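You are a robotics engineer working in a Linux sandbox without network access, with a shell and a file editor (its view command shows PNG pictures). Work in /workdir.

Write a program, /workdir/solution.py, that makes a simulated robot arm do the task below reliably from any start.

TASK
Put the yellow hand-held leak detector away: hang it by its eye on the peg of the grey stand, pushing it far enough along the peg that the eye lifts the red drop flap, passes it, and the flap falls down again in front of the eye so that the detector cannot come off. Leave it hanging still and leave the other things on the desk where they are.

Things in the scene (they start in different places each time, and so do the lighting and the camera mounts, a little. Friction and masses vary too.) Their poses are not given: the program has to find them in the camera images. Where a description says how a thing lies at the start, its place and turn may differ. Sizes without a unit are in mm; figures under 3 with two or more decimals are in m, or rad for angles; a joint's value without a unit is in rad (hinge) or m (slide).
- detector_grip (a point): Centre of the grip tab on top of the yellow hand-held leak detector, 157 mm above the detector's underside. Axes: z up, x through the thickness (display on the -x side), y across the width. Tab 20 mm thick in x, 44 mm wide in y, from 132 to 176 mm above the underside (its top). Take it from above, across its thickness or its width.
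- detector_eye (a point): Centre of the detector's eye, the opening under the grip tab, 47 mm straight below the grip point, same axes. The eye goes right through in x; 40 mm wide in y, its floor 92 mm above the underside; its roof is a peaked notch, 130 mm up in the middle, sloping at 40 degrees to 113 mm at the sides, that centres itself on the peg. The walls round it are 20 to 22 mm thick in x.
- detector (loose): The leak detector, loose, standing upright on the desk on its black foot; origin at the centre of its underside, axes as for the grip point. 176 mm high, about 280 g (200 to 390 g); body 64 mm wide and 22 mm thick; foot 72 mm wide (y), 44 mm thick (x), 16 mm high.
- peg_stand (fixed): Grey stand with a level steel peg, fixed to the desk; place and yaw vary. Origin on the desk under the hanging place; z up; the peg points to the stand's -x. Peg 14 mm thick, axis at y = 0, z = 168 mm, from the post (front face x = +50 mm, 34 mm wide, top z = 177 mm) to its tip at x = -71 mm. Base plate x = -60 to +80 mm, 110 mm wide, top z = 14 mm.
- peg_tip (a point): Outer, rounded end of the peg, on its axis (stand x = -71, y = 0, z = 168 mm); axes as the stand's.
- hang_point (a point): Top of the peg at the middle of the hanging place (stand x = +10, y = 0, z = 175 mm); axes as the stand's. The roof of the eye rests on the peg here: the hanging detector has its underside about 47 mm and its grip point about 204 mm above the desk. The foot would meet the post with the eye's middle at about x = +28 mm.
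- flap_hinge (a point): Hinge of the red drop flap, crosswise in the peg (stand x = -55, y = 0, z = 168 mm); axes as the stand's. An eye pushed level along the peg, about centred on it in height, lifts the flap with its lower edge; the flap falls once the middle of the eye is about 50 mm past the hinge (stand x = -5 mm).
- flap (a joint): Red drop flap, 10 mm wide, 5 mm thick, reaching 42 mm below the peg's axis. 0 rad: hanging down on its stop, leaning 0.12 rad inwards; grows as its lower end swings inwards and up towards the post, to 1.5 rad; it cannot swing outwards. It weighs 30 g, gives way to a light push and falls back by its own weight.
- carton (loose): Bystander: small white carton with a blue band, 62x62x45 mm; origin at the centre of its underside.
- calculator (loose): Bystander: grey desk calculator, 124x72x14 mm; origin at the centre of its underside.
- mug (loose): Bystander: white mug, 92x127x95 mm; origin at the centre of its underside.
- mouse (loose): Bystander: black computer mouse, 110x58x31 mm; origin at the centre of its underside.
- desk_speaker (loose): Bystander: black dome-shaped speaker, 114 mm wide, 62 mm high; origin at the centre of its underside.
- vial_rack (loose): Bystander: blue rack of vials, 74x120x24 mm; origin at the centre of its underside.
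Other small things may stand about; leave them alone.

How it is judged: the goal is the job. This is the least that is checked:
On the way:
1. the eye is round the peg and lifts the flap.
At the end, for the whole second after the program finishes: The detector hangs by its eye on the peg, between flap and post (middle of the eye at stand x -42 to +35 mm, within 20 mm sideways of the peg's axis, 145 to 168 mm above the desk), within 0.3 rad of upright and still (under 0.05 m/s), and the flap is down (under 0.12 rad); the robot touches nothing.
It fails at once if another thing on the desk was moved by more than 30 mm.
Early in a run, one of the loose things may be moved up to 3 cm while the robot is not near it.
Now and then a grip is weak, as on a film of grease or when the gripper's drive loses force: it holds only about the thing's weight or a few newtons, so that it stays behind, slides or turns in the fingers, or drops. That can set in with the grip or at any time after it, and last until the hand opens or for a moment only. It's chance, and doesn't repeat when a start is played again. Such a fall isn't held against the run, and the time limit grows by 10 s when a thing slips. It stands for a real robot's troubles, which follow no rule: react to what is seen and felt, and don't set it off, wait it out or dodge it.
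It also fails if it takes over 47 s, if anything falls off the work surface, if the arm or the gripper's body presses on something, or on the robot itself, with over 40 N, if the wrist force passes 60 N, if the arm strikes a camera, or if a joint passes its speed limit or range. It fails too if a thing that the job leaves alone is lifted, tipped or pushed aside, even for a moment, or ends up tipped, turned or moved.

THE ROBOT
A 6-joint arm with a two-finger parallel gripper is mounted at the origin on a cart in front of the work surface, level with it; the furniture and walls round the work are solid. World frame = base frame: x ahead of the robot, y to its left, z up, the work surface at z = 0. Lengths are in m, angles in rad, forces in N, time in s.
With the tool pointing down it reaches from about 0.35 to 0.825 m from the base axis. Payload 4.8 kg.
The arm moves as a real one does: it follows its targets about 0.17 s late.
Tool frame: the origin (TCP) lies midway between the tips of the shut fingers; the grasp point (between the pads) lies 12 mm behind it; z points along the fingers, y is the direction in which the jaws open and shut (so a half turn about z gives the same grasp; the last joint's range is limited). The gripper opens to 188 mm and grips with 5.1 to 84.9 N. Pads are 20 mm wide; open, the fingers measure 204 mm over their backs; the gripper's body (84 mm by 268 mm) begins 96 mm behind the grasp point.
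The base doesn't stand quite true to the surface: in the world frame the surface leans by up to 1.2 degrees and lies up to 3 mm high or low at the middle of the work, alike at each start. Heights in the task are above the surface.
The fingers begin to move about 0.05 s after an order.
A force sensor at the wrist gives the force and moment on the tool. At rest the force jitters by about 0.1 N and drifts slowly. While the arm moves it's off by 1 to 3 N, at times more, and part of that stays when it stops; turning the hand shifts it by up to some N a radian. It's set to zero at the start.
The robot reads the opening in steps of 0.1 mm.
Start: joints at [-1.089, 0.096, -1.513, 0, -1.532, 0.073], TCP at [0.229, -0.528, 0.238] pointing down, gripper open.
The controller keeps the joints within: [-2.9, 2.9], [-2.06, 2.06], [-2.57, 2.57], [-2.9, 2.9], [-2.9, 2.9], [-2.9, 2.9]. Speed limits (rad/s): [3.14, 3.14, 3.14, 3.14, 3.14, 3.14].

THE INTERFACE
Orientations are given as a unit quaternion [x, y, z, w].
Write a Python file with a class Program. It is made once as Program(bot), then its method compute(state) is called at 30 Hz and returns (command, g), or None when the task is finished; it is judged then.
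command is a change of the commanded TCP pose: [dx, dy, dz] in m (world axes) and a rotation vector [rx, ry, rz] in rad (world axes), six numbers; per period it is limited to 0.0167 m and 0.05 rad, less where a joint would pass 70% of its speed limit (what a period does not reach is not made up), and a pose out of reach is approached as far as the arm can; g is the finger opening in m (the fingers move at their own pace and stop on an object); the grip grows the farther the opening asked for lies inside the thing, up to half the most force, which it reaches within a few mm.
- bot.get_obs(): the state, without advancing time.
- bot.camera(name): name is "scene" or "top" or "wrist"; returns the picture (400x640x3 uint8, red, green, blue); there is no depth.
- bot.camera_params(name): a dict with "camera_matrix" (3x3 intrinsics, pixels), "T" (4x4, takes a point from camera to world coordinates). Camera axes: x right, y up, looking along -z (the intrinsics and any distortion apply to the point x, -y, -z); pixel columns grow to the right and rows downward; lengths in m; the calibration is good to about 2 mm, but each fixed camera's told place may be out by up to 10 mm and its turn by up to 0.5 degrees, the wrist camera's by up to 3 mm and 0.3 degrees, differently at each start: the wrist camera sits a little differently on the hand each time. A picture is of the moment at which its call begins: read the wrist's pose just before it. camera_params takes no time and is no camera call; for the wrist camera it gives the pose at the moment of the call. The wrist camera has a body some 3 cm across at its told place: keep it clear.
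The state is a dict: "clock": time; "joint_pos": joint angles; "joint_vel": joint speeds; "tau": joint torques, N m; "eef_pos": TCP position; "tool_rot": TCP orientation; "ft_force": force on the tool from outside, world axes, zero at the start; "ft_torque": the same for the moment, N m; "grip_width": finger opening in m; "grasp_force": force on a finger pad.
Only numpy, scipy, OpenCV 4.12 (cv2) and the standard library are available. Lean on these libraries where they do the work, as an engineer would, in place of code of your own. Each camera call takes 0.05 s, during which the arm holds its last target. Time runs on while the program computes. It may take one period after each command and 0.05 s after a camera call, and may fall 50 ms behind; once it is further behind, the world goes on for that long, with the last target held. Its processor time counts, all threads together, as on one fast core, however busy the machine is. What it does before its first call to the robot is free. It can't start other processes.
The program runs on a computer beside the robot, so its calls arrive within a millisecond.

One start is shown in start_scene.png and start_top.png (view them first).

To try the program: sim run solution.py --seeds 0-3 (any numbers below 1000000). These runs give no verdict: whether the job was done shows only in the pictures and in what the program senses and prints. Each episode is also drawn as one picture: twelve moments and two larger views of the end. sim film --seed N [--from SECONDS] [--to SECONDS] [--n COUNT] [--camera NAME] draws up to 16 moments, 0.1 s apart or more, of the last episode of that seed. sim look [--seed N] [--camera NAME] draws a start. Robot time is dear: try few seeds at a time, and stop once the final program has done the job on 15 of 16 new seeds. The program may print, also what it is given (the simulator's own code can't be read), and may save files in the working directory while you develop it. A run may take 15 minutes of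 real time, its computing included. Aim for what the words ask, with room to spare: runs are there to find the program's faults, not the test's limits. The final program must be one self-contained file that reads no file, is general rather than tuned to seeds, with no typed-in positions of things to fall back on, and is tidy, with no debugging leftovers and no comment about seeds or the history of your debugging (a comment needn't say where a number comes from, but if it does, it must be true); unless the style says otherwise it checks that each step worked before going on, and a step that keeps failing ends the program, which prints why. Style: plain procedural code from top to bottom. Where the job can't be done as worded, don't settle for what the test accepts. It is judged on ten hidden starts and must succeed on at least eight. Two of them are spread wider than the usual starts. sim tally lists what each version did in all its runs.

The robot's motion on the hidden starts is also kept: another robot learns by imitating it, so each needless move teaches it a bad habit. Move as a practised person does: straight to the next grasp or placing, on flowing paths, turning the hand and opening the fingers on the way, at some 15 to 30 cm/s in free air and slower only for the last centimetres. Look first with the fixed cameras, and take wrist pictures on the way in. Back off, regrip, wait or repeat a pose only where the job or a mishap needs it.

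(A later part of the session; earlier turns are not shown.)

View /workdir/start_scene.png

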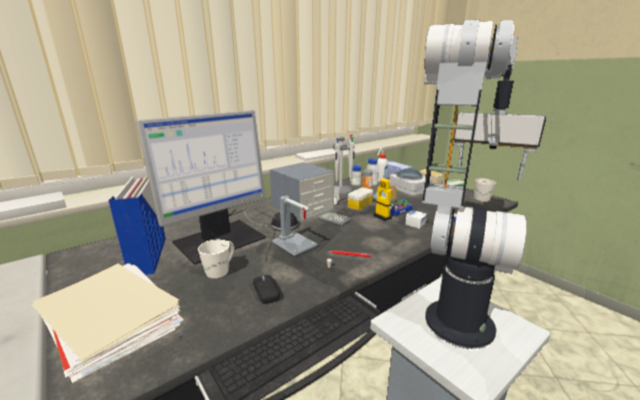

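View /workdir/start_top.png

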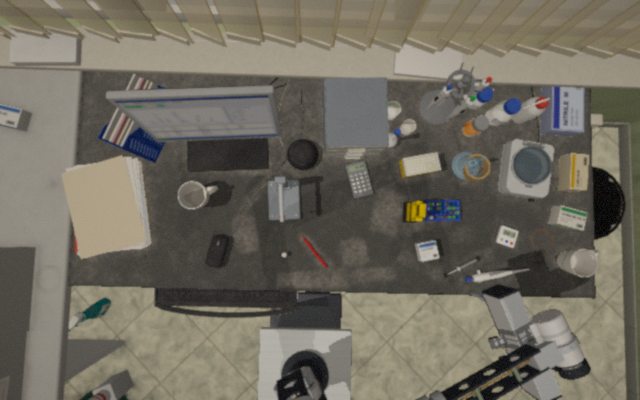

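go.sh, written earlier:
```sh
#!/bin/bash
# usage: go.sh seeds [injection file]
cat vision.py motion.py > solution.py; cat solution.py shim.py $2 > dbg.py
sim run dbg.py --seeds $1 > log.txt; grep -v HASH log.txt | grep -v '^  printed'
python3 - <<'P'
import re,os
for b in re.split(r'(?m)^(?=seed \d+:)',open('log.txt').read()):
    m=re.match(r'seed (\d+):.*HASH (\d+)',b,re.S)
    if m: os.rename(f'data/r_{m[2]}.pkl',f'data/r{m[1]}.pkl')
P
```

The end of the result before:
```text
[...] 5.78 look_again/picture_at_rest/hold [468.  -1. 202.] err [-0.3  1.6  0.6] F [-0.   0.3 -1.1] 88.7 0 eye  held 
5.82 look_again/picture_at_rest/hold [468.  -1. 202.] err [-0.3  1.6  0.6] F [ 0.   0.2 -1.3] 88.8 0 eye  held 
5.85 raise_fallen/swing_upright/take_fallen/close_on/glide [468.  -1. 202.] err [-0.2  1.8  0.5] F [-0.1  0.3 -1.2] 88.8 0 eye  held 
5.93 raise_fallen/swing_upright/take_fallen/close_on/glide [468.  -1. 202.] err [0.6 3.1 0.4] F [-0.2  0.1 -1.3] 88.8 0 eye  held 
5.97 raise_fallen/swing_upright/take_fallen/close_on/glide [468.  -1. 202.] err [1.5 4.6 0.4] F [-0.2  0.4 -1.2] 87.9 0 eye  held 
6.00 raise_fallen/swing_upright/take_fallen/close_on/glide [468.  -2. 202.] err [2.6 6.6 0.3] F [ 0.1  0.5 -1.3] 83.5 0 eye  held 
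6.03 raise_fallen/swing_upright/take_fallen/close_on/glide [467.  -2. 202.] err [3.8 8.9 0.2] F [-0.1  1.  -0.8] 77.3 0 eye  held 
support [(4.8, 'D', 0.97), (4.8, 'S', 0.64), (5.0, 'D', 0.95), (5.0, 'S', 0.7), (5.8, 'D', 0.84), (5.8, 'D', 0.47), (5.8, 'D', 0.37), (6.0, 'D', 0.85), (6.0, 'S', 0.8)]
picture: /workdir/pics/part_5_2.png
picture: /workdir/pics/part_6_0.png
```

```bash
cd /workdir; python3 - <<'E'
s=open('motion.py').read()
def rep(a,b):
    global s
    assert s.count(a)==1,(s.count(a),a); s=s.replace(a,b)
rep('''    job.held, job.opening = None, job.gripped_width + 0.045
    yield from hold(job, 0.5, lambda: job.state["grip_width"] > job.gripped_width + 0.012)
''','''    room = 0.045 if job.hand[2] > 0.1 else 0.016   # low over the desk, wide fingers would sweep things aside
    job.held, job.opening = None, job.gripped_width + room
    yield from hold(job, 0.5, lambda: job.state["grip_width"] > job.gripped_width + 0.012)
''')
rep('''    found = search_detector((yield from picture_at_rest(job)), rests, near, 0.3)
    if not found:
        lookout = [raised(job.hand, max(0, 0.24 - job.hand[2])), np.array([*behind, 0.36, job.hand[3], 0, 0])]
        job.opening = 0.16
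        yield from glide(job, lambda: lookout, [0.2, 0.2])
''','''    found = None
    if job.hand[2] > 0.1:
        found = search_detector((yield from picture_at_rest(job)), rests, near, 0.3)
    if not found:
        lookout = [raised(job.hand, max(0, 0.24 - job.hand[2])), np.array([*behind, 0.36, job.hand[3], 0, 0])]

        def open_out_of_view():
            if job.state["eef_pos"][2] > 0.22:
                job.opening = 0.16

        yield from glide(job, lambda: lookout, [0.2, 0.2], open_out_of_view)
''')
rep('''    front = -0.125 - 0.25 * max(0, start[0] + 0.125)
''','''    fronts = np.linspace(-0.125, -0.2, 16)   # the nearest one whose straight approach gives the tip a wide berth
    berth = (PEG_TIP - fronts) * abs(start[1]) / np.hypot(start[0] - fronts, start[1])
    front = fronts[0] if start[0] < -0.11 else fronts[np.argmax(np.minimum(berth, 0.055))]
''')
rep('''def picture_due(job):
    return job.state["clock"] - job.pictured >= PICTURE_GAP
''','''def picture_due(job, gap=PICTURE_GAP):
    return job.state["clock"] - job.pictured >= gap
''')
rep('''    if not picture_due(job):
        return
    view, _ = wrist_picture(job)
    pose = job.detector.pose
''','''    pose = job.detector.pose
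    far = np.linalg.norm(pose[:2, 3] - job.state["eef_pos"][:2]) > 0.15
    if not picture_due(job, 2 * PICTURE_GAP if far else PICTURE_GAP):
        return
    view, _ = wrist_picture(job)
''')
a=s.index("    yield from hold(job, 4,");b=s.index("# ---------------------------------------------------------------- after a mishap")
s=s[:a]+'''
    def seen_still():
        track_loose(job)
        return job.detector_seen > max(job.detector_moved + 0.3, job.state["clock"] - 0.3)

    yield from hold(job, 3, seen_still)
    if not seen_still():
        return "the detector is not seen hanging still"
    return None if behind_flap(job) else "the detector is not on the peg with the flap down in front of it"


'''+s[b:]
rep('''def withdraw(job):''','''def behind_flap(job):
    return on_peg(eye_on_stand(job), -0.035) and flap_is_down(take(job.bot, "scene")[0], job.flap)


def withdraw(job):''')
rep("None if on_peg(eye_on_stand(job), hang_x - 0.012) else","None if behind_flap(job) else")
rep("hang_x = HANG_X + 0.013","hang_x = HANG_X + 0.008   # further along, should another try be needed")
rep('''            ahead = apply(np.linalg.inv(job.stand.pose), job.hand[:3] - job.state["eef_pos"] + job.stand.pose[:3, 3])[0]
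''','''            ahead = (job.hand[:3] - job.state["eef_pos"]) @ job.stand.pose[:3, 0]   # the arm has yet to catch up
''')
open('motion.py','w').write(s)
s=open('vision.py').read()
rep("PEG_HEIGHT = 0.168\n","PEG_HEIGHT = 0.168\nPEG_TIP = -0.071\n")
rep("overlap * (0.3 + 0.7 * cv2","overlap * (0.6 + 0.4 * cv2")
open('vision.py','w').write(s)
E
./go.sh 3 inj2.py; sed -n '/moving the arm/,$p' solution.py; awk 'length>120{print FNR": "length}' solution.py
```

```text
seed 3: ran (14.21 s, 0.07 s of it while the program computed)
  peaks (forces smoothed over 0.04 s; joint_speed as a share of its limit): {'wrist_N': 7.01, 'joint_speed': 0.39}
    inject 0.045 6.79 [-0.082  0.001  0.171]
    At 7.3 s: the detector slipped out of the fingers.
    Done: the detector hangs behind the flap.
seed 3 drawn, picture: /workdir/pics/film_44_3.png
1 run
# ---------------------------------------------------------------- moving the arm
# A hand pose is a vector: the TCP's x, y, z, then yaw, pitch and roll away from pointing down.

DOWN = np.diag([1.0, -1, -1])
START_TCP = (0.229, -0.528, 0.238)   # the controller's target at the start
PADS = 0.012                         # from the grasp point to the TCP
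BUMP = 10.0                          # a force that means an unwanted contact, N


def hand_rotation(hand):
    return Rotation.from_euler("ZYX", hand[3:]) * Rotation.from_matrix(DOWN)


def hand_vector(pose, near_yaw):
    yaw, pitch, roll = Rotation.from_matrix(pose[:3, :3] @ DOWN).as_euler("ZYX")
    return np.array([*pose[:3, 3], near_yaw + wrap(yaw - near_yaw), pitch, roll])


def raised(hand, height):
    return hand + [0, 0, height, 0, 0, 0]


def capped(vector, limit):
    return vector * min(1, limit / (np.linalg.norm(vector) + 1e-12))


def step(job, hand):
    """One control period towards a hand pose."""
    shift = capped(hand[:3] - job.sent_position, 0.015)
    spin = capped((hand_rotation(hand) * job.sent_rotation.inv()).as_rotvec(), 0.045)
    job.hand = hand
    job.sent_position = job.sent_position + shift
    job.sent_rotation = Rotation.from_rotvec(spin) * job.sent_rotation
    yield np.append(shift, spin), job.opening
    job.force += 0.4 * (job.state["ft_force"] - job.force)
    job.squeeze = max(job.state["grasp_force"], 0.6 * job.squeeze)


def glide(job, route, speeds, watch=lambda: None, linger=0.1):
    """Flow through the hand poses that route() gives, each leg starting before the last has ended.
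    The route is read anew every period, so it follows the estimates. Stops early, and returns the
    reason, on a bump or as soon as watch() gives one."""
    points = np.array([job.hand, *route()])
    legs = np.diff(points, axis=0)
    durations = 0.2 + np.maximum(np.linalg.norm(legs[:, :3], axis=1) / speeds, np.linalg.norm(legs[:, 3:], axis=1) / 0.9)
    shared = np.minimum(0.4, 0.6 * np.minimum(durations[:-1], durations[1:]))
    starts = np.append(0, np.cumsum(durations[:-1] - shared))
    elapsed, clock, before = 0, job.state["clock"] - 1 / 30, job.force.copy()
    while elapsed < starts[-1] + durations[-1] + linger:
        elapsed += min(job.state["clock"] - clock, 0.06)
        clock = job.state["clock"]
        points[1:] += 0.3 * (np.array(route()) - points[1:])
        done = (1 - np.cos(np.pi * np.clip((elapsed - starts) / durations, 0, 1))) / 2
        yield from step(job, points[0] + done @ np.diff(points, axis=0))
        if min(np.linalg.norm(job.force - before), np.linalg.norm(job.force)) > BUMP:
            stop_here(job)
            yield from hold(job, 0.3)
            return "the hand or the detector bumped into something"
        reason = watch()
        if reason:
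            return reason
    return None


def hold(job, seconds, until=lambda: False):
    end = job.state["clock"] + seconds
    while job.state["clock"] < end and not until():
        yield from step(job, job.hand)


def resync(job):
    """With the arm at rest, take its pose as the commanded one: they part where a pose was out of reach."""
    if np.linalg.norm(job.state["eef_pos"] - job.sent_position) > 0.005:
        job.hand = hand_vector(tool_pose(job.state), job.hand[3])
        job.sent_position, job.sent_rotation = job.hand[:3], hand_rotation(job.hand)


def stop_here(job):
    """Make the place where the hand now is its target."""
    job.hand = np.append(job.state["eef_pos"], job.hand[3:])


# ---------------------------------------------------------------- keeping track with the wrist camera

PICTURE_GAP = 0.18
GRIPPED = np.diag(np.square([0.0005, 0.0005, 0.006, 0.02, 0.05, 0.02]))   # play in the fingers between pictures


def picture_due(job, gap=PICTURE_GAP):
    return job.state["clock"] - job.pictured >= gap


def wrist_picture(job):
    view, state = take(job.bot, "wrist")
    job.pictured = state["clock"]
    return view, tool_pose(state)


def desk_height(job, place):
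    """Height of the desk, from where the detector stood and where the stand is."""
    known = np.array([job.origin, job.stand.pose[:3, 3]])
    return np.average(known[:, 2], weights=1 / (np.linalg.norm(known[:, :2] - place[:2], axis=1) + 0.005))


def track_stand(job, view, detector_pose):
    fitted, support = fit_stand(view, job.stand, job.stand.cov + spread(0.001, 1e-4, 1e-3, 0.005), detector_pose)
    if support is None:
        return
    if support > 0.55:
        job.stand, job.stand_seen = Estimate(fitted.pose, fitted.cov + spread(3e-4, 3e-4, 1e-4, 1e-3)), job.pictured
    else:
        job.stand = Estimate(job.stand.pose, job.stand.cov + spread(0.003, 0.001, 1e-3, 0.01))


def search_detector(view, rests, near, radius):
    """The best fit among the yellow blobs within radius of a place, or None."""
    best = (1.2, None)
    candidates = detector_candidates(view, rests, 7, lambda place: np.linalg.norm((place - near)[:2]) < radius)
    for overlap, pose in sorted(candidates, key=lambda candidate: -candidate[0])[:3]:
        fitted, support = fit_detector(view, Estimate(pose, spread(0.02, 0.006, 0.04, 0.2)), spread(0.006, 0.003, 0.02, 0.08))
        if support and support > 0.6 and overlap + support > best[0]:
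            best = (overlap + support, fitted)
    return best[1]


def note_detector(job, estimate):
    ends = np.array([[0, 0, 0], UNDERSIDE])
    if np.abs(apply(estimate.pose, ends) - apply(job.detector.pose, ends)).max() > 0.005:
        job.detector_moved = job.pictured
    job.detector, job.detector_seen = estimate, job.pictured


def track_loose(job):
    """Update the detector, which may have been shifted, and the stand."""
    pose = job.detector.pose
    far = np.linalg.norm(pose[:2, 3] - job.state["eef_pos"][:2]) > 0.15
    if not picture_due(job, 2 * PICTURE_GAP if far else PICTURE_GAP):
        return
    view, _ = wrist_picture(job)
    prior = Estimate(pose, job.detector.cov + spread(0.010, 3e-4, 0.005, 0.08))
    fitted, support = fit_detector(view, prior, prior.cov)
    if support and support > 0.65:
        note_detector(job, fitted)
    elif support is not None:
        found = search_detector(view, [make_pose([0, 0, pose[2, 3]], pose[:3, :3])], apply(pose, EYE), 0.07)
        if found:
            note_detector(job, found)
    track_stand(job, view, job.detector.pose)


def track_held(job, guesses, play=GRIPPED):
    """Update the detector's pose in the hand, and the stand. False if it is not seen in the hand."""
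    view, tool = wrist_picture(job)
    in_tool = view._replace(T=np.linalg.inv(tool) @ view.T)
    fits = [fit_detector(in_tool, Estimate(guess, play), play) for guess in guesses]
    fitted, support = max(fits, key=lambda fit: fit[1] or 0)
    if not support or support < 0.6:
        return False
    job.held = fitted.pose
    job.detector = Estimate(tool @ job.held, spread(0.003, 0.003, 0.03, 0.03))
    track_stand(job, view, job.detector.pose)
    return True


def lost_hold(job):
    """Keeps track of the held detector; says why if it is gone."""
    guess = job.held.copy()
    guess[0, 3] = job.gripped[0, 3]   # one picture tells depth poorly, and sliding is along the fingers
    if job.state["grip_width"] < job.gripped_width - 0.006 or (picture_due(job) and not track_held(job, [guess])):
        job.held = None
        return "the detector slipped out of the fingers"
    return None


def eye_on_stand(job):
    """The middle of the detector's eye, in the stand's frame."""
    pose = job.detector.pose if job.held is None else tool_pose(job.state) @ job.held
    return apply(np.linalg.inv(job.stand.pose) @ pose, EYE)


def on_peg(eye, from_x=-0.060):
    return from_x < eye[0] < 0.045 and abs(eye[1]) < 0.02 and eye[2] > 0.140


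# ---------------------------------------------------------------- the steps of the job
# Each step is a generator of commands that returns what went wrong, or None.

TAB_WIDTH = 0.044
WEAK = 10.0                     # a grip force below this is a failing grip, N
HANG_X = 0.010
THREAD_Z = PEG_HEIGHT + 0.002   # the eye's middle, level with the peg (the fits put it 2 to 3 mm high)
HANG_Z = 0.157                  # the eye's middle when its roof rests on the peg


def close_on(job, goal, width, margin, clearance):
    """Come down on the hand pose goal(), from a clearance above it unless the hand is already in line,
    with the fingers a margin clear of the detector, and grip it."""
    job.opening = width + 2 * margin
    gap = goal() - job.hand
    in_line = np.linalg.norm(gap[:2]) < margin / 2 and abs(gap[3]) < 0.3
    climb = [] if in_line or gap[2] + clearance < 0.025 else [raised(job.hand, gap[2] + clearance)]

    def route():
        return [goal()] if in_line else [*climb, raised(goal(), clearance), goal()]

    speeds = [0.22] * (len(route()) - 1) + [0.08 + 0.4 * clearance]
    trouble = yield from glide(job, route, speeds, lambda: track_loose(job))
    if trouble:
        return trouble
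    for _ in range(3):
        job.pictured = -np.inf
        track_loose(job)
        if job.detector_seen < job.pictured:
            return "the detector is not seen between the fingers"
        if np.linalg.norm(job.state["eef_pos"] - job.hand[:3]) > 0.007:
            yield from hold(job, 0.3)
            resync(job)
        if np.linalg.norm((goal() - job.hand)[:3]) < 0.004:
            break
        trouble = yield from glide(job, lambda: [goal()], [0.08])
        if trouble:
            return trouble
    else:
        return "the fingers cannot be brought round the detector"

    job.opening = width - 0.014
    yield from hold(job, 0.8, lambda: job.state["grasp_force"] > 25 or job.state["grip_width"] < width - 0.006)
    if abs(job.state["grip_width"] - width) > 0.005:
        return "the fingers did not close on the detector"
    if job.state["grasp_force"] < WEAK:
        return "the grip is weak"
    job.gripped_width = job.state["grip_width"]
    guess = np.linalg.inv(tool_pose(job.state)) @ job.detector.pose
    if guess[0, 0] < 0:
        guess = guess @ make_pose([0, 0, 0], turn("z", np.pi))
    if not track_held(job, [guess], GRIPPED + spread(0.001, 1e-4, 0.02, 0.02)):
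        return "the detector is not seen in the hand"
    job.gripped = job.held
    return None


def grasp(job):
    """Take the tab from above, across its width, which leaves the wrist camera looking along the peg."""
    first = job.gripped is None
    midway = (job.hand[3] + heading(job.stand.pose)) / 2
    yaw = midway + wrap(heading(job.detector.pose) - midway, np.pi)

    def goal():
        pose = job.detector.pose
        return np.array([*pose[:3, 3] - [0, 0, PADS], yaw + wrap(heading(pose) - yaw, np.pi), 0, 0])

    trouble = yield from close_on(job, goal, TAB_WIDTH, margin=0.031, clearance=0.065)
    if trouble:
        return trouble
    if first:
        job.origin = apply(job.detector.pose, UNDERSIDE)
    if np.linalg.norm(job.held[:3, 3] + [0, 0, PADS]) > 0.009 or job.held[2, 2] > -np.cos(0.15):
        return "the detector sits askew in the fingers"
    return None


def hand_for(job, point, place, rotation):
    """Hand pose that gives the held detector a rotation and puts one of its points at a place.
    The hand stays upright for tilts too small to matter."""
    hand = hand_vector(make_pose(place, rotation @ job.held[:3, :3].T), job.hand[3])
    hand[4:] -= np.clip(hand[4:], -0.04, 0.04)
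    hand[:3] -= hand_rotation(hand).apply(apply(job.held, point))
    return hand


def hand_for_eye(job, x, z):
    """Hand pose that puts the middle of the eye at (x, 0, z) of the stand, square to the peg."""
    stand = job.stand.pose
    return hand_for(job, EYE, apply(stand, np.array([x, 0, z])), turn("z", heading(stand)))


def thread(job, hang_x):
    """Lift the detector, carry it to the peg and push its eye along, past the flap."""
    start = eye_on_stand(job)
    lifted = raised(job.hand, THREAD_Z - start[2])
    fronts = np.linspace(-0.125, -0.2, 16)   # the nearest one whose straight approach gives the tip a wide berth
    berth = (PEG_TIP - fronts) * abs(start[1]) / np.hypot(start[0] - fronts, start[1])
    front = fronts[0] if start[0] < -0.11 else fronts[np.argmax(np.minimum(berth, 0.055))]

    def route():
        approach = [lifted] if on_peg(start, -0.07) else [lifted, hand_for_eye(job, front, THREAD_Z)]
        return approach + [hand_for_eye(job, hang_x, THREAD_Z)]

    def watch():
        trouble = lost_hold(job)
        if trouble:
            return trouble
        eye = eye_on_stand(job)
        entering = on_peg(eye, -0.10) and eye[0] < -0.05
        slid = np.linalg.norm(apply(job.held, EYE) - apply(job.gripped, EYE))
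        if slid > 0.008 and not entering:
            return "the detector slid in the fingers"
        if job.squeeze < WEAK and not on_peg(eye, -0.10):
            return "the grip has gone weak"
        if on_peg(eye, -0.12) and eye[0] < -0.10 and job.state["clock"] - job.stand_seen > 1.5:
            return "the peg is not seen ahead"
        return None

    return (yield from glide(job, route, [0.14, 0.10] if on_peg(start, -0.07) else [0.14, 0.21, 0.10], watch, linger=0))


def lower(job, route, speeds):
    """Follow a route until something takes the held detector's weight."""
    before = job.force[2]

    def watch():
        near = job.state["eef_pos"][2] - route()[-1][2] < 0.010
        return (near and job.force[2] - before > 2.0) or lost_hold(job)

    yield from glide(job, route, speeds, watch, linger=0.2)
    if job.held is not None:
        stop_here(job)


def rest_on_peg(job, x):
    yield from lower(job, lambda: [hand_for_eye(job, x, HANG_Z - 0.002)], [0.04])


def open_fingers(job):
    if job.held is not None:
        job.detector = Estimate(tool_pose(job.state) @ job.held, spread(0.003, 0.003, 0.03, 0.03))
    room = 0.045 if job.hand[2] > 0.1 else 0.016   # low over the desk, wide fingers would sweep things aside
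    job.held, job.opening = None, job.gripped_width + room
    yield from hold(job, 0.5, lambda: job.state["grip_width"] > job.gripped_width + 0.012)


def hang(job, hang_x):
    """Hang the standing detector on the peg and let go of it."""
    trouble = yield from grasp(job)
    trouble = trouble or (yield from thread(job, hang_x))
    if trouble:
        return trouble
    yield from rest_on_peg(job, hang_x)
    yield from open_fingers(job)
    return None


def behind_flap(job):
    return on_peg(eye_on_stand(job), -0.035) and flap_is_down(take(job.bot, "scene")[0], job.flap)


def withdraw(job):
    """Lift the hand clear of the hanging detector and check the result."""
    clear = raised(job.hand, job.detector.pose[2, 3] + 0.060 - job.hand[2])
    if clear[2] > job.hand[2]:
        trouble = yield from glide(job, lambda: [clear], [0.15], lambda: track_loose(job), linger=0.15)
        if trouble:
            return trouble

    def seen_still():
        track_loose(job)
        return job.detector_seen > max(job.detector_moved + 0.3, job.state["clock"] - 0.3)

    yield from hold(job, 3, seen_still)
    if not seen_still():
        return "the detector is not seen hanging still"
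    return None if behind_flap(job) else "the detector is not on the peg with the flap down in front of it"


# ---------------------------------------------------------------- after a mishap

PIVOT = -0.007   # where, along the detector from its grip point, a fallen detector's tab is taken


def free_places(job):
    """Bare places on the desk, away from the stand. The stand shows how far the top camera is out."""
    places = clear_places(job.top) + job.stand.pose[:3, 3] - job.stand_in_top
    beside = apply(np.linalg.inv(job.stand.pose), places)
    return places[(beside[:, 0] < -0.125) | (np.abs(beside[:, 1]) > 0.12)]


def set_down(job):
    """Stand the held detector on the nearest bare piece of desk."""
    pose = tool_pose(job.state) @ job.held
    foot = apply(pose, UNDERSIDE)
    if foot[2] - desk_height(job, foot) < 0.005 and pose[2, 2] > np.cos(0.1):
        return
    eye = eye_on_stand(job)
    off_tip = [hand_for_eye(job, -0.125, eye[2])] if on_peg(eye, -0.10) else []
    places = np.vstack([free_places(job), job.origin])
    place = places[np.argmin(np.linalg.norm(places[:, :2] - job.hand[:2], axis=1))]
    place[2] = desk_height(job, place)
    upright = turn("z", heading(pose))

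    def route():
        landed = hand_for(job, UNDERSIDE, place, upright)
        return off_tip + [raised(landed, max(0.012, 0.5 * (foot[2] - place[2]))), raised(landed, -0.003)]

    yield from lower(job, route, [0.10] * len(off_tip) + [0.18, 0.05])


def put_aside(job):
    """Leave the detector, if it is still held, where it is safe, and open the hand."""
    if job.held is not None:
        eye = eye_on_stand(job)
        if on_peg(eye):
            ahead = (job.hand[:3] - job.state["eef_pos"]) @ job.stand.pose[:3, 0]   # the arm has yet to catch up
            yield from rest_on_peg(job, min(eye[0] + ahead, HANG_X))
        else:
            yield from set_down(job)
    yield from open_fingers(job)


def picture_at_rest(job):
    """A wrist picture taken once the hand and everything yellow have stopped moving."""
    earlier = None
    for _ in range(10):
        view, _ = wrist_picture(job)
        mask = yellow_mask(view.image, 5)
        if earlier is not None and not cv2.erode(mask ^ earlier, np.ones((3, 3), np.uint8)).any():
            break
        earlier = mask
        yield from hold(job, 0.2)
    resync(job)
    return view


def look_again(job):
    """Find the detector from where the hand is, or else from higher up."""
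    near = apply(job.detector.pose, EYE)
    level = make_pose([0, 0, desk_height(job, near)])
    rests = [level @ rest for rest in (STANDING, HANGING, ON_FACE, ON_EDGE)]
    behind = near[:2] - 0.05 * np.array([np.cos(job.hand[3]), np.sin(job.hand[3])])
    behind *= max(1, 0.38 / np.linalg.norm(behind))
    found = None
    if job.hand[2] > 0.1:
        found = search_detector((yield from picture_at_rest(job)), rests, near, 0.3)
    if not found:
        lookout = [raised(job.hand, max(0, 0.24 - job.hand[2])), np.array([*behind, 0.36, job.hand[3], 0, 0])]

        def open_out_of_view():
            if job.state["eef_pos"][2] > 0.22:
                job.opening = 0.16

        yield from glide(job, lambda: lookout, [0.2, 0.2], open_out_of_view)
        found = search_detector((yield from picture_at_rest(job)), rests, near, 0.3)
    if not found:
        return "the detector cannot be found"
    job.detector, job.detector_seen = found, job.pictured
    return None


def hand_over_fallen(job, along):
    """Hand pose that takes the fallen detector from above, at a distance along it from the grip point.
    The camera is on the foot's side if the last joint allows it."""
    pose = job.detector.pose
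    x, y, z = apply(pose, np.array([0, 0, along]))
    to_foot, azimuth = np.arctan2(-pose[1, 2], -pose[0, 2]), np.arctan2(y, x)
    yaw = azimuth + wrap(to_foot - azimuth, 2 * np.pi if abs(wrap(to_foot - azimuth)) < 2.5 else np.pi)
    return np.array([x, y, max(z - PADS, desk_height(job, pose[:3, 3]) + 0.004), yaw, 0, 0])


def hand_fits(job, hand):
    """Whether a hand pose low over the desk is in reach, with the gripper's body clear of peg and post."""
    spine = apply(job.stand.pose, np.array([[x, 0, PEG_HEIGHT] for x in np.linspace(-0.06, 0.07, 14)]))
    local = np.abs(hand_rotation(hand).inv().apply(spine - hand[:3]))
    return 0.30 < np.hypot(*hand[:2]) < 0.8 and not np.any((local[:, 0] < 0.065) & (local[:, 1] < 0.155))


def take_fallen(job, along, width):
    first = hand_over_fallen(job, along)

    def goal():
        hand = hand_over_fallen(job, along)
        return np.array([*hand[:3], first[3] + wrap(hand[3] - first[3], np.pi), 0, 0])

    return (yield from close_on(job, goal, width, margin=0.012, clearance=0.2))


def shift_fallen(job, width):
    """Carry the fallen detector by its body, just above the desk, to where its tab can be taken."""
    along = next((a for a in (-0.085, -0.115) if hand_fits(job, hand_over_fallen(job, a))), None)
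    if along is None:
        return "the fallen detector is out of the hand's reach"
    body, tab = hand_over_fallen(job, along), hand_over_fallen(job, PIVOT)
    moves = [np.array([*place[:2] - body[:2], 0, 0, 0, 0]) for place in free_places(job)[::5]]
    move = next((m for m in sorted(moves, key=np.linalg.norm) if np.hypot(*(tab + m)[:2]) > 0.34
                 and all(hand_fits(job, hand) for hand in (tab + m, tab + 0.8 * m, body + m, body + 0.5 * m))), None)
    if move is None:
        return "there is no room to shift the fallen detector"
    trouble = yield from take_fallen(job, along, width)
    if trouble:
        return trouble
    start = job.hand
    yield from glide(job, lambda: [raised(start, 0.035), raised(start + move, 0.035), raised(start + move, 0.003)], [0.1, 0.15, 0.08])
    yield from open_fingers(job)
    return None


def swing_upright(job, width):
    """Take the fallen detector by its tab and lift it with a light grip, so that it swings upright."""
    trouble = yield from take_fallen(job, PIVOT, width)
    if trouble:
        return trouble
    lying, length = job.held, GRIP_HEIGHT + PIVOT
    to_foot = -length * job.detector.pose[:2, 2]
    arc = [job.hand + [*to_foot * share, length * rise, 0, 0, 0] for share, rise in ((0.3, 0.75), (0.9, 1.1))]
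    job.opening = job.gripped_width - 0.0002
    trouble = yield from glide(job, lambda: arc, [0.14, 0.14], linger=0.4)
    resync(job)

    pads = apply(lying, np.array([0, 0, PIVOT])) * [0, 1, 0] - [0, 0, PADS]
    full_swing = np.arctan2(lying[0, 2], -lying[2, 2])
    guesses = [make_pose(pads, turn("y", swing) @ lying[:3, :3]) @ make_pose([0, 0, -PIVOT])
               for swing in np.linspace(0, full_swing, 10)]
    for _ in range(2):
        if job.state["grip_width"] < width - 0.006 or not track_held(job, guesses, spread(0.004, 0.004, 0.06, 0.03)):
            job.held = None
            return "the detector slipped out of the fingers"
        if job.detector.pose[2, 2] > np.cos(0.6):
            break
        job.opening += 0.0002
        yield from hold(job, 0.6)
    job.opening, job.gripped = width - 0.014, job.held
    return trouble


def raise_fallen(job):
    on_face = abs(job.detector.pose[2, 0]) > abs(job.detector.pose[2, 1])
    if hand_fits(job, hand_over_fallen(job, PIVOT)):
        return (yield from swing_upright(job, TAB_WIDTH if on_face else 0.020))
    return (yield from shift_fallen(job, 0.064 if on_face else 0.022))


# ---------------------------------------------------------------- the whole job

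TRIES = 6


def run(job):
    job.top, scene = take(job.bot, "top")[0], take(job.bot, "scene")[0]
    job.detector, job.stand = find_detector(job.top, scene), find_stand(job.top, scene)
    if job.detector is None or job.stand is None:
        print("Stopped: the", "detector" if job.detector is None else "stand", "was not found.")
        return
    job.flap, job.stand_in_top = flap_pixels(scene, job.stand.pose), job.stand.pose[:3, 3]
    job.origin = apply(job.detector.pose, UNDERSIDE)
    yield from step(job, job.hand)

    hang_x = HANG_X
    for _ in range(TRIES):
        if job.detector.pose[2, 2] < np.cos(0.6):
            trouble = (yield from raise_fallen(job)) or "the detector had fallen over"
        else:
            trouble = None if behind_flap(job) else (yield from hang(job, hang_x))
            if not trouble:
                trouble = yield from withdraw(job)
                hang_x = HANG_X + 0.008   # further along, should another try be needed
        if not trouble:
            print("Done: the detector hangs behind the flap.")
            return
        print(f"At {job.state['clock']:.1f} s: {trouble}.")
        yield from put_aside(job)
        lost = yield from look_again(job)
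        if lost:
            print(f"Stopped: {lost}.")
            return
    print(f"Stopped after {TRIES} tries: {trouble}.")


class Program:
    def __init__(self, bot):
        state = bot.get_obs()
        hand = np.array([*START_TCP, hand_vector(tool_pose(state), 0)[3], 0, 0])
        self.job = SimpleNamespace(
            bot=bot, state=state, force=np.zeros(3), squeeze=0.0,
            hand=hand, opening=state["grip_width"], sent_position=hand[:3], sent_rotation=hand_rotation(hand),
            top=None, flap=None, stand=None, stand_in_top=None, stand_seen=-np.inf, pictured=-np.inf,
            detector=None, detector_seen=-np.inf, detector_moved=-np.inf, origin=None,
            held=None, gripped=None, gripped_width=TAB_WIDTH)
        self.steps = run(self.job)

    def compute(self, state):
        self.job.state = state
        return next(self.steps, None)
304: 121
339: 121
356: 123
421: 121
496: 126
866: 134
```

```bash
cd /workdir; python3 - <<'E'
s=open('motion.py').read()
def rep(a,b):
    global s
    assert s.count(a)==1,(s.count(a),a); s=s.replace(a,b)
rep("rotation @ job.held[:3, :3].T), job.hand[3])","rotation @ job.held[:3, :3].T), np.arctan2(place[1], place[0]))")
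rep("midway = (job.hand[3] + heading(job.stand.pose)) / 2","midway = heading(job.stand.pose) + np.clip((job.hand[3] - heading(job.stand.pose)) / 2, -0.9, 0.9)")
rep('''    if np.linalg.norm(job.held[:3, 3] + [0, 0, PADS]) > 0.009 or job.held[2, 2] > -np.cos(0.15):
''','''    lean = 0.15 if first else 0.6   # after a mishap it may rest leaning; the hand's tilt makes up for that
    if np.linalg.norm(job.held[:3, 3] + [0, 0, PADS]) > 0.010 or job.held[2, 2] > -np.cos(lean):
''')
rep('''    durations = 0.2 + np.maximum(np.linalg.norm(legs[:, :3], axis=1) / speeds, np.linalg.norm(legs[:, 3:], axis=1) / 0.9)
''','''    lengths, angles = np.linalg.norm(legs[:, :3], axis=1), np.linalg.norm(legs[:, 3:], axis=1)
    durations = 0.2 + np.maximum(lengths / speeds, angles / TURN_RATE)
''')
rep("BUMP = 10.0 ","TURN_RATE = 0.9                      # mean, rad/s\nBUMP = 10.0 ")
rep('''        fitted, support = fit_detector(view, Estimate(pose, spread(0.02, 0.006, 0.04, 0.2)), spread(0.006, 0.003, 0.02, 0.08))
''','''        prior = Estimate(pose, spread(0.02, 0.006, 0.04, 0.2))
        fitted, support = fit_detector(view, prior, spread(0.006, 0.003, 0.02, 0.08))
''')
rep('''    start = job.hand
    yield from glide(job, lambda: [raised(start, 0.035), raised(start + move, 0.035), raised(start + move, 0.003)], [0.1, 0.15, 0.08])
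    yield from open_fingers(job)
    return None
''','''    route = [raised(job.hand, 0.035), raised(job.hand + move, 0.035), raised(job.hand + move, 0.003)]
    trouble = yield from glide(job, lambda: route, [0.1, 0.15, 0.08])
    yield from open_fingers(job)
    return trouble
''')
rep('''    return (yield from glide(job, route, [0.14, 0.10] if on_peg(start, -0.07) else [0.14, 0.21, 0.10], watch, linger=0))
''','''    return (yield from glide(job, route, [0.14, 0.10] if hanging else [0.14, 0.21, 0.10], watch, linger=0))
''')
rep("approach = [lifted] if on_peg(start, -0.07) else","approach = [lifted] if hanging else")
rep("    lifted = raised(job.hand, THREAD_Z","    hanging = on_peg(start, -0.07)\n    lifted = raised(job.hand, THREAD_Z")
rep("def open_out_of_view","def clear_the_view");rep("open_out_of_view)","clear_the_view)")
rep('''def raise_fallen(job):
''','''def raise_fallen(job):
    """Bring the fallen detector upright in the hand, or first shift it if its tab cannot be taken."""
''')
open('motion.py','w').write(s)
s=open('vision.py').read()
rep('''    fitted, _ = fit_detector(top, Estimate(best[1], spread(0.005, 1e-4, 1e-3, 0.15)), spread(0.002, 1e-4, 1e-3, 0.05), 3)
''','''    prior = Estimate(best[1], spread(0.005, 1e-4, 1e-3, 0.15))
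    fitted, _ = fit_detector(top, prior, spread(0.002, 1e-4, 1e-3, 0.05), gap=3)
''')
rep('''        desk = cv2.warpPerspective(grey, to_pixel @ spin, (2 * half,) * 2, flags=cv2.INTER_LINEAR | cv2.WARP_INVERSE_MAP)
''','''        desk = cv2.warpPerspective(grey, np.linalg.inv(to_pixel @ spin), (2 * half, 2 * half))
''')
rep('''        fitted, from_above = fit_stand(top, Estimate(pose, spread(0.01, 1e-4, 1e-3, 0.2)), spread(0.002, 1e-4, 1e-3, 0.03))
''','''        prior = Estimate(pose, spread(0.01, 1e-4, 1e-3, 0.2))
        fitted, from_above = fit_stand(top, prior, spread(0.002, 1e-4, 1e-3, 0.03))
''')
rep('''# ---------------------------------------------------------------- shapes''','''# ---------------------------------------------------------------- shapes''')
rep('''def spread(xy, z, tilt, yaw):
''','''def spread(xy, z, tilt, yaw):
    """Covariance of a pose, from standard deviations."""
''')
rep("DRAWS = np.random.default_rng(0)","# Fixed trial offsets for the coarse search, in standard deviations.\nDRAWS = np.random.default_rng(0)")
rep('''with a red flap over one end."""''','''with a red flap over
    the end that faces the robot."""''')
open('vision.py','w').write(s)
E
sed -i 's/e\[0\]>-.09 and/e[0]>-.094 and/' inj2.py; ./go.sh 3 inj2.py; wc -l solution.py; awk 'length>120{print FNR": "length}' solution.py; grep -c '^def ' solution.py; grep '^def ' solution.py | cut -d'(' -f1 | sort | uniq -d; sed -n '1,60p' solution.py
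```

```text
seed 3: ran (39.47 s, 0.2 s of it while the program computed)
  peaks (forces smoothed over 0.04 s; joint_speed as a share of its limit): {'wrist_N': 7.01, 'joint_speed': 0.43}
    inject 0.045 6.68 [-0.094  0.001  0.171]
    At 6.9 s: the detector slipped out of the fingers.
    At 13.2 s: the detector had fallen over.
    At 20.1 s: the detector slipped out of the fingers.
    At 26.7 s: the detector slipped out of the fingers.
    At 32.1 s: the detector slipped out of the fingers.
    At 37.4 s: the detector slipped out of the fingers.
    Stopped after 6 tries: the detector slipped out of the fingers.
seed 3 drawn, picture: /workdir/pics/film_45_3.png
1 run
967 solution.py
77
"""Hang the yellow leak detector on the peg of the grey stand, behind the drop flap.

The fixed cameras give the rough places of detector and stand. Wrist pictures taken on the move
refine both, and show how the detector sits in the fingers. Poses are 4x4 matrices, lengths in m.
"""
from collections import namedtuple
from itertools import product
from types import SimpleNamespace

import cv2
import numpy as np
from scipy.spatial.transform import Rotation

cv2.setNumThreads(1)

View = namedtuple("View", "image K T hidden")   # hidden: picture polygons that the gripper covers
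Estimate = namedtuple("Estimate", "pose cov")   # cov: shift and turn, in the axes of the pose's parent


# ---------------------------------------------------------------- shapes

def box(x, y, z, bevel=0.0017):
    """Corners of a bevelled box, given its range along each axis."""
    corners = np.array(list(product(x, y, z)))
    inwards = np.sign(corners.mean(0) - corners) * bevel
    return np.vstack([corners + inwards * (1 - axis) for axis in np.eye(3)])


def peg_shape():
    """Points on the peg, from the post to the rounded tip."""
    turn = np.linspace(0, 2 * np.pi, 16, endpoint=False)
    rings = [(0.046, 0.007)] + [(-0.064 - 0.007 * np.sin(a), 0.007 * np.cos(a)) for a in (0, 0.5, 1, 1.45)]
    return np.array([[x, r * np.cos(a), PEG_HEIGHT + r * np.sin(a)] for x, r in rings for a in turn])


# The detector's frame is its grip point.
GRIP_HEIGHT = 0.157
EYE = np.array([0, 0, -0.047])
TAB = box((-0.010, 0.010), (-0.022, 0.022), (-0.030, 0.019))
BODY = box((-0.011, 0.011), (-0.032, 0.032), (-0.143, -0.025))
DETECTOR = [TAB, BODY]
UNDERSIDE = np.array([0, 0, -GRIP_HEIGHT])

PEG_HEIGHT = 0.168
PEG_TIP = -0.071
PLATE = box((-0.060, 0.080), (-0.055, 0.055), (0.008, 0.014), 0.001)
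POST = box((0.050, 0.080), (-0.017, 0.017), (0.014, 0.177))
STAND = [peg_shape(), PLATE]
FLAP = np.array([-0.052, 0, 0.144])


# ---------------------------------------------------------------- geometry

def make_pose(position, rotation=np.eye(3)):
    pose = np.eye(4)
    pose[:3, :3], pose[:3, 3] = rotation, position
    return pose


def turn(axes, angles):
```

```bash
cd /workdir; python3 show.py 3 16.5 20.3 4 | cut -c1-200;  python3 - <<'E'
from dev import *; import solution as V
P,F,L=loadr(3)
print([(round(P[i][2]['clock'],2),s and round(float(s),2)) for i,k,T,p,s in F if k=='D' and 17<P[i][2]['clock']<20.2])
E
```

View /workdir/pics/film_45_3.png

```text
16.60 raise_fallen/swing_upright/take_fallen/close_on/glide [302. 178. 174.] err [-0.9  1.3 35.9] F [-0.9  0.5 -3.4] 68.0 0 eye  held 
16.78 raise_fallen/swing_upright/take_fallen/close_on/glide [303. 179. 145.] err [-0.1  1.5 40.4] F [ 0.1  0.2 -3.2] 68.0 0 eye  held 
16.97 raise_fallen/swing_upright/take_fallen/close_on/glide [303. 179. 112.] err [ 0.   1.6 41.9] F [-0.3  0.6 -2.3] 68.0 0 eye  held 
17.15 raise_fallen/swing_upright/take_fallen/close_on/glide [303. 179.  78.] err [-0.   1.6 38.9] F [ 0.   1.1 -4. ] 68.0 0 eye  held 
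17.33 raise_fallen/swing_upright/take_fallen/close_on/glide [303. 179.  47.] err [ 0.3  1.8 31.7] F [-0.1 -0.8 -3.5] 68.0 0 eye  held 
17.52 raise_fallen/swing_upright/take_fallen/close_on/glide [303. 179.  22.] err [ 0.3  1.7 21. ] F [-0.3  0.3 -3.6] 68.0 0 eye  held 
17.70 raise_fallen/swing_upright/take_fallen/close_on/glide [302. 178.   5.] err [0.1 1.2 7.5] F [ 0.7  0.4 -2. ] 68.0 0 eye  held 
17.93 raise_fallen/swing_upright/take_fallen/close_on/hold [302. 177.  -1.] err [-0.2  0.7  1.3] F [ 0.1  0.3 -1.9] 68.0 0 eye  held 
18.07 raise_fallen/swing_upright/take_fallen/close_on/hold [302. 177.  -2.] err [-0.3  0.6  0.8] F [-0.1 -0.  -1.7] 49.4 0 eye  held 
18.25 raise_fallen/swing_upright/glide [302. 177.  -2.] err [-2.5  1.8 -5.5] F [ 0.2  0.2 -1.4] 44.7 42 eye [-179.   145.7   21.6] held [-6.2  0.6 -6.4][ 2.32 -0.04 -2.08]
18.38 raise_fallen/swing_upright/glide [301. 175.  -1.] err [ -7.8   2.6 -18.8] F [ 0.2  0.9 -2.7] 45.1 21 eye [-179.8  144.1   21.8] held [-6.2  0.6 -6.4][ 2.32 -0.04 -2.08]
18.52 raise_fallen/swing_upright/glide [302. 172.   8.] err [-13.4   2.8 -28.3] F [ 0.2  0.4 -3.1] 45.0 14 eye [-179.3  140.2   31.3] held [-6.2  0.6 -6.4][ 2.32 -0.04 -2.08]
18.65 raise_fallen/swing_upright/glide [310. 169.  27.] err [-13.7   4.8 -31.6] F [-1.4  1.7 -2.3] 44.6 1 eye [-172.5  136.2   49.7] held [-6.2  0.6 -6.4][ 2.32 -0.04 -2.08]
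18.78 raise_fallen/swing_upright/glide [317. 166.  47.] err [-13.8   5.4 -32.2] F [-1.8  0.8 -2.6] 44.6 1 eye [-165.8  130.9   70.3] held [-6.2  0.6 -6.4][ 2.32 -0.04 -2.08]
18.92 raise_fallen/swing_upright/glide [325. 161.  69.] err [-17.4   7.7 -31.7] F [-0.9  0.4 -1.7] 44.6 0 eye [-158.7  125.1   91.5] held [-6.2  0.6 -6.4][ 2.32 -0.04 -2.08]
19.05 raise_fallen/swing_upright/glide [335. 156.  90.] err [-22.6  11.4 -28.7] F [-0.6  0.8 -2.1] 44.6 0 eye [-149.2  117.9  113. ] held [-6.2  0.6 -6.4][ 2.32 -0.04 -2.08]
19.18 raise_fallen/swing_upright/glide [349. 149. 112.] err [-25.3  13.8 -21. ] F [-1.  -1.1 -1.8] 44.6 0 eye [-136.4  107.9  133.9] held [-6.2  0.6 -6.4][ 2.32 -0.04 -2.08]
19.32 raise_fallen/swing_upright/glide [365. 140. 128.] err [-26.5  14.5 -16.6] F [ 0.6 -0.4 -2.3] 44.6 0 eye [-122.    95.9  149.6] held [-6.2  0.6 -6.4][ 2.32 -0.04 -2.08]
19.45 raise_fallen/swing_upright/glide [382. 130. 140.] err [-24.7  13.3 -14. ] F [-0.6  0.3 -1.9] 44.6 0 eye [-107.2   83.3  161.9] held [-6.2  0.6 -6.4][ 2.32 -0.04 -2.08]
19.58 raise_fallen/swing_upright/glide [399. 121. 151.] err [-17.6   9.7  -9.7] F [ 0.3  0.4 -1.2] 44.6 0 eye [-92.2  71.3 172.5] held [-6.2  0.6 -6.4][ 2.32 -0.04 -2.08]
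19.72 raise_fallen/swing_upright/glide [413. 112. 159.] err [-6.1  2.  -3.7] F [ 1.1 -3.5 -1.2] 44.6 0 eye [-79.9  59.6 180.1] held [-6.2  0.6 -6.4][ 2.32 -0.04 -2.08]
19.85 raise_fallen/swing_upright/glide [418. 110. 162.] err [-1.3 -0.1 -0.4] F [ 0.6  0.3 -1.7] 44.6 0 eye [-75.3  56.8 183.2] held [-6.2  0.6 -6.4][ 2.32 -0.04 -2.08]
19.98 raise_fallen/swing_upright/glide [418. 110. 163.] err [-0.4 -0.3  0.3] F [-0.   0.5 -1.4] 44.6 0 eye [-74.4  56.6 183.8] held [-6.2  0.6 -6.4][ 2.32 -0.04 -2.08]
20.12 raise_fallen/swing_upright/glide [418. 110. 163.] err [-0.3 -0.2  0.4] F [-0.1  0.5 -1.8] 44.6 0 eye [-74.2  56.7 183.9] held [-6.2  0.6 -6.4][ 2.32 -0.04 -2.08]
20.30 put_aside/open_fingers/hold [419. 110. 163.] err [-0.3 -0.2  0.4] F [-0.2  0.6 -1.7] 49.9 0 eye  held 
support [(16.7, 'D', 0.95), (16.9, 'D', 0.95), (17.0, 'D', 0.95), (17.2, 'D', 0.94), (17.4, 'D', 0.92), (17.6, 'D', 0.91), (17.8, 'D', 0.9), (17.9, 'D', 0.89), (18.1, 'D', 0.92), (20.1, 'D', 0.21), (2
[(17.03, 0.95), (17.22, 0.94), (17.4, 0.92), (17.58, 0.91), (17.77, 0.9), (17.85, 0.89), (18.1, 0.92), (20.15, 0.21), (20.15, 0.22), (20.15, 0.24), (20.15, 0.24), (20.15, 0.22), (20.15, 0.23), (20.15, 0.24), (20.15, 0.22), (20.15, 0.24), (20.15, 0.58)]
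```

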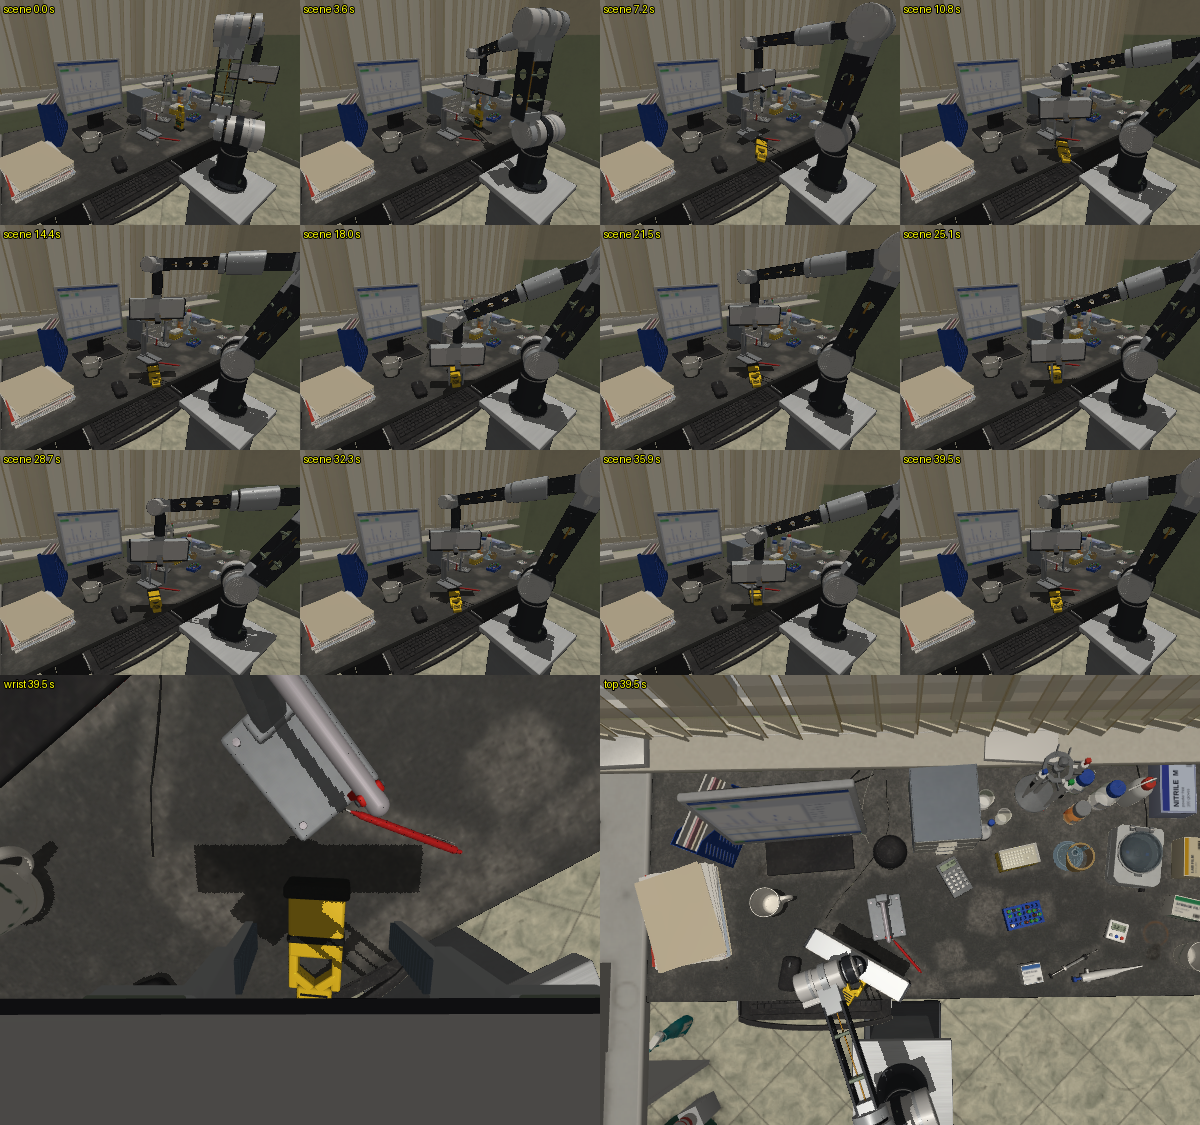

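```bash
cd /workdir; python3 - <<'E'
s=open('motion.py').read()
a="    job.opening = job.gripped_width - 0.0002\n"
assert a in s
s=s.replace(a,"    job.opening = width - 0.0004   # barely inside the tab, for a light grip\n")
open('motion.py','w').write(s)
E
./go.sh 3 inj2.py; cat vision.py motion.py > solution.py; sim run solution.py --seeds 100-107
```

```text
seed 3: ran (29.42 s, 0.13 s of it while the program computed)
  peaks (forces smoothed over 0.04 s; joint_speed as a share of its limit): {'wrist_N': 7.01, 'joint_speed': 0.44}
    inject 0.045 6.67 [-0.094  0.001  0.171]
    At 6.9 s: the detector slipped out of the fingers.
    At 13.3 s: the detector had fallen over.
    At 20.3 s: the detector had fallen over.
    Done: the detector hangs behind the flap.
seed 3 drawn, picture: /workdir/pics/film_46_3.png
1 run
seed 100: ran (16.12 s, 0.08 s of it while the program computed)
  peaks (forces smoothed over 0.04 s; joint_speed as a share of its limit): {'wrist_N': 6.7, 'joint_speed': 0.36}
  printed:
    At 3.9 s: the fingers did not close on the detector.
    Done: the detector hangs behind the flap.
seed 101: ran (16.68 s, 0.08 s of it while the program computed)
  peaks (forces smoothed over 0.04 s; joint_speed as a share of its limit): {'wrist_N': 19.23, 'joint_speed': 0.43}
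  printed:
    At 7.7 s: the hand or the detector bumped into something.
    Done: the detector hangs behind the flap.
seed 102: ran (11.99 s, 0.09 s of it while the program computed)
  peaks (forces smoothed over 0.04 s; joint_speed as a share of its limit): {'wrist_N': 7.24, 'joint_speed': 0.22}
  printed:
    Done: the detector hangs behind the flap.
seed 103: ran (10.98 s, 0.08 s of it while the program computed)
  peaks (forces smoothed over 0.04 s; joint_speed as a share of its limit): {'wrist_N': 6.72, 'joint_speed': 0.26}
  printed:
    Done: the detector hangs behind the flap.
seed 104: ran (14.0 s, 0.08 s of it while the program computed)
  peaks (forces smoothed over 0.04 s; joint_speed as a share of its limit): {'wrist_N': 6.81, 'joint_speed': 0.25}
  printed:
    At 3.5 s: the fingers did not close on the detector.
    Done: the detector hangs behind the flap.
seed 105: ran (11.38 s, 0.08 s of it while the program computed)
  peaks (forces smoothed over 0.04 s; joint_speed as a share of its limit): {'wrist_N': 6.82, 'joint_speed': 0.35}
  printed:
    Done: the detector hangs behind the flap.
seed 106: ran (11.3 s, 0.08 s of it while the program computed)
  peaks (forces smoothed over 0.04 s; joint_speed as a share of its limit): {'wrist_N': 5.66, 'joint_speed': 0.34}
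  printed:
    Done: the detector hangs behind the flap.
seed 107: ran (14.41 s, 0.09 s of it while the program computed)
  peaks (forces smoothed over 0.04 s; joint_speed as a share of its limit): {'wrist_N': 5.74, 'joint_speed': 0.28}
  printed:
    At 3.6 s: the detector slipped out of the fingers.
    Done: the detector hangs behind the flap.
seed 100 drawn, picture: /workdir/pics/film_54_100.png
seed 101 drawn, picture: /workdir/pics/film_54_101.png
seed 102 drawn, picture: /workdir/pics/film_54_102.png
seed 103 drawn, picture: /workdir/pics/film_54_103.png
seed 104 drawn, picture: /workdir/pics/film_54_104.png
seed 105 drawn, picture: /workdir/pics/film_54_105.png
seed 106 drawn, picture: /workdir/pics/film_54_106.png
seed 107 drawn, picture: /workdir/pics/film_54_107.png
8 run
```

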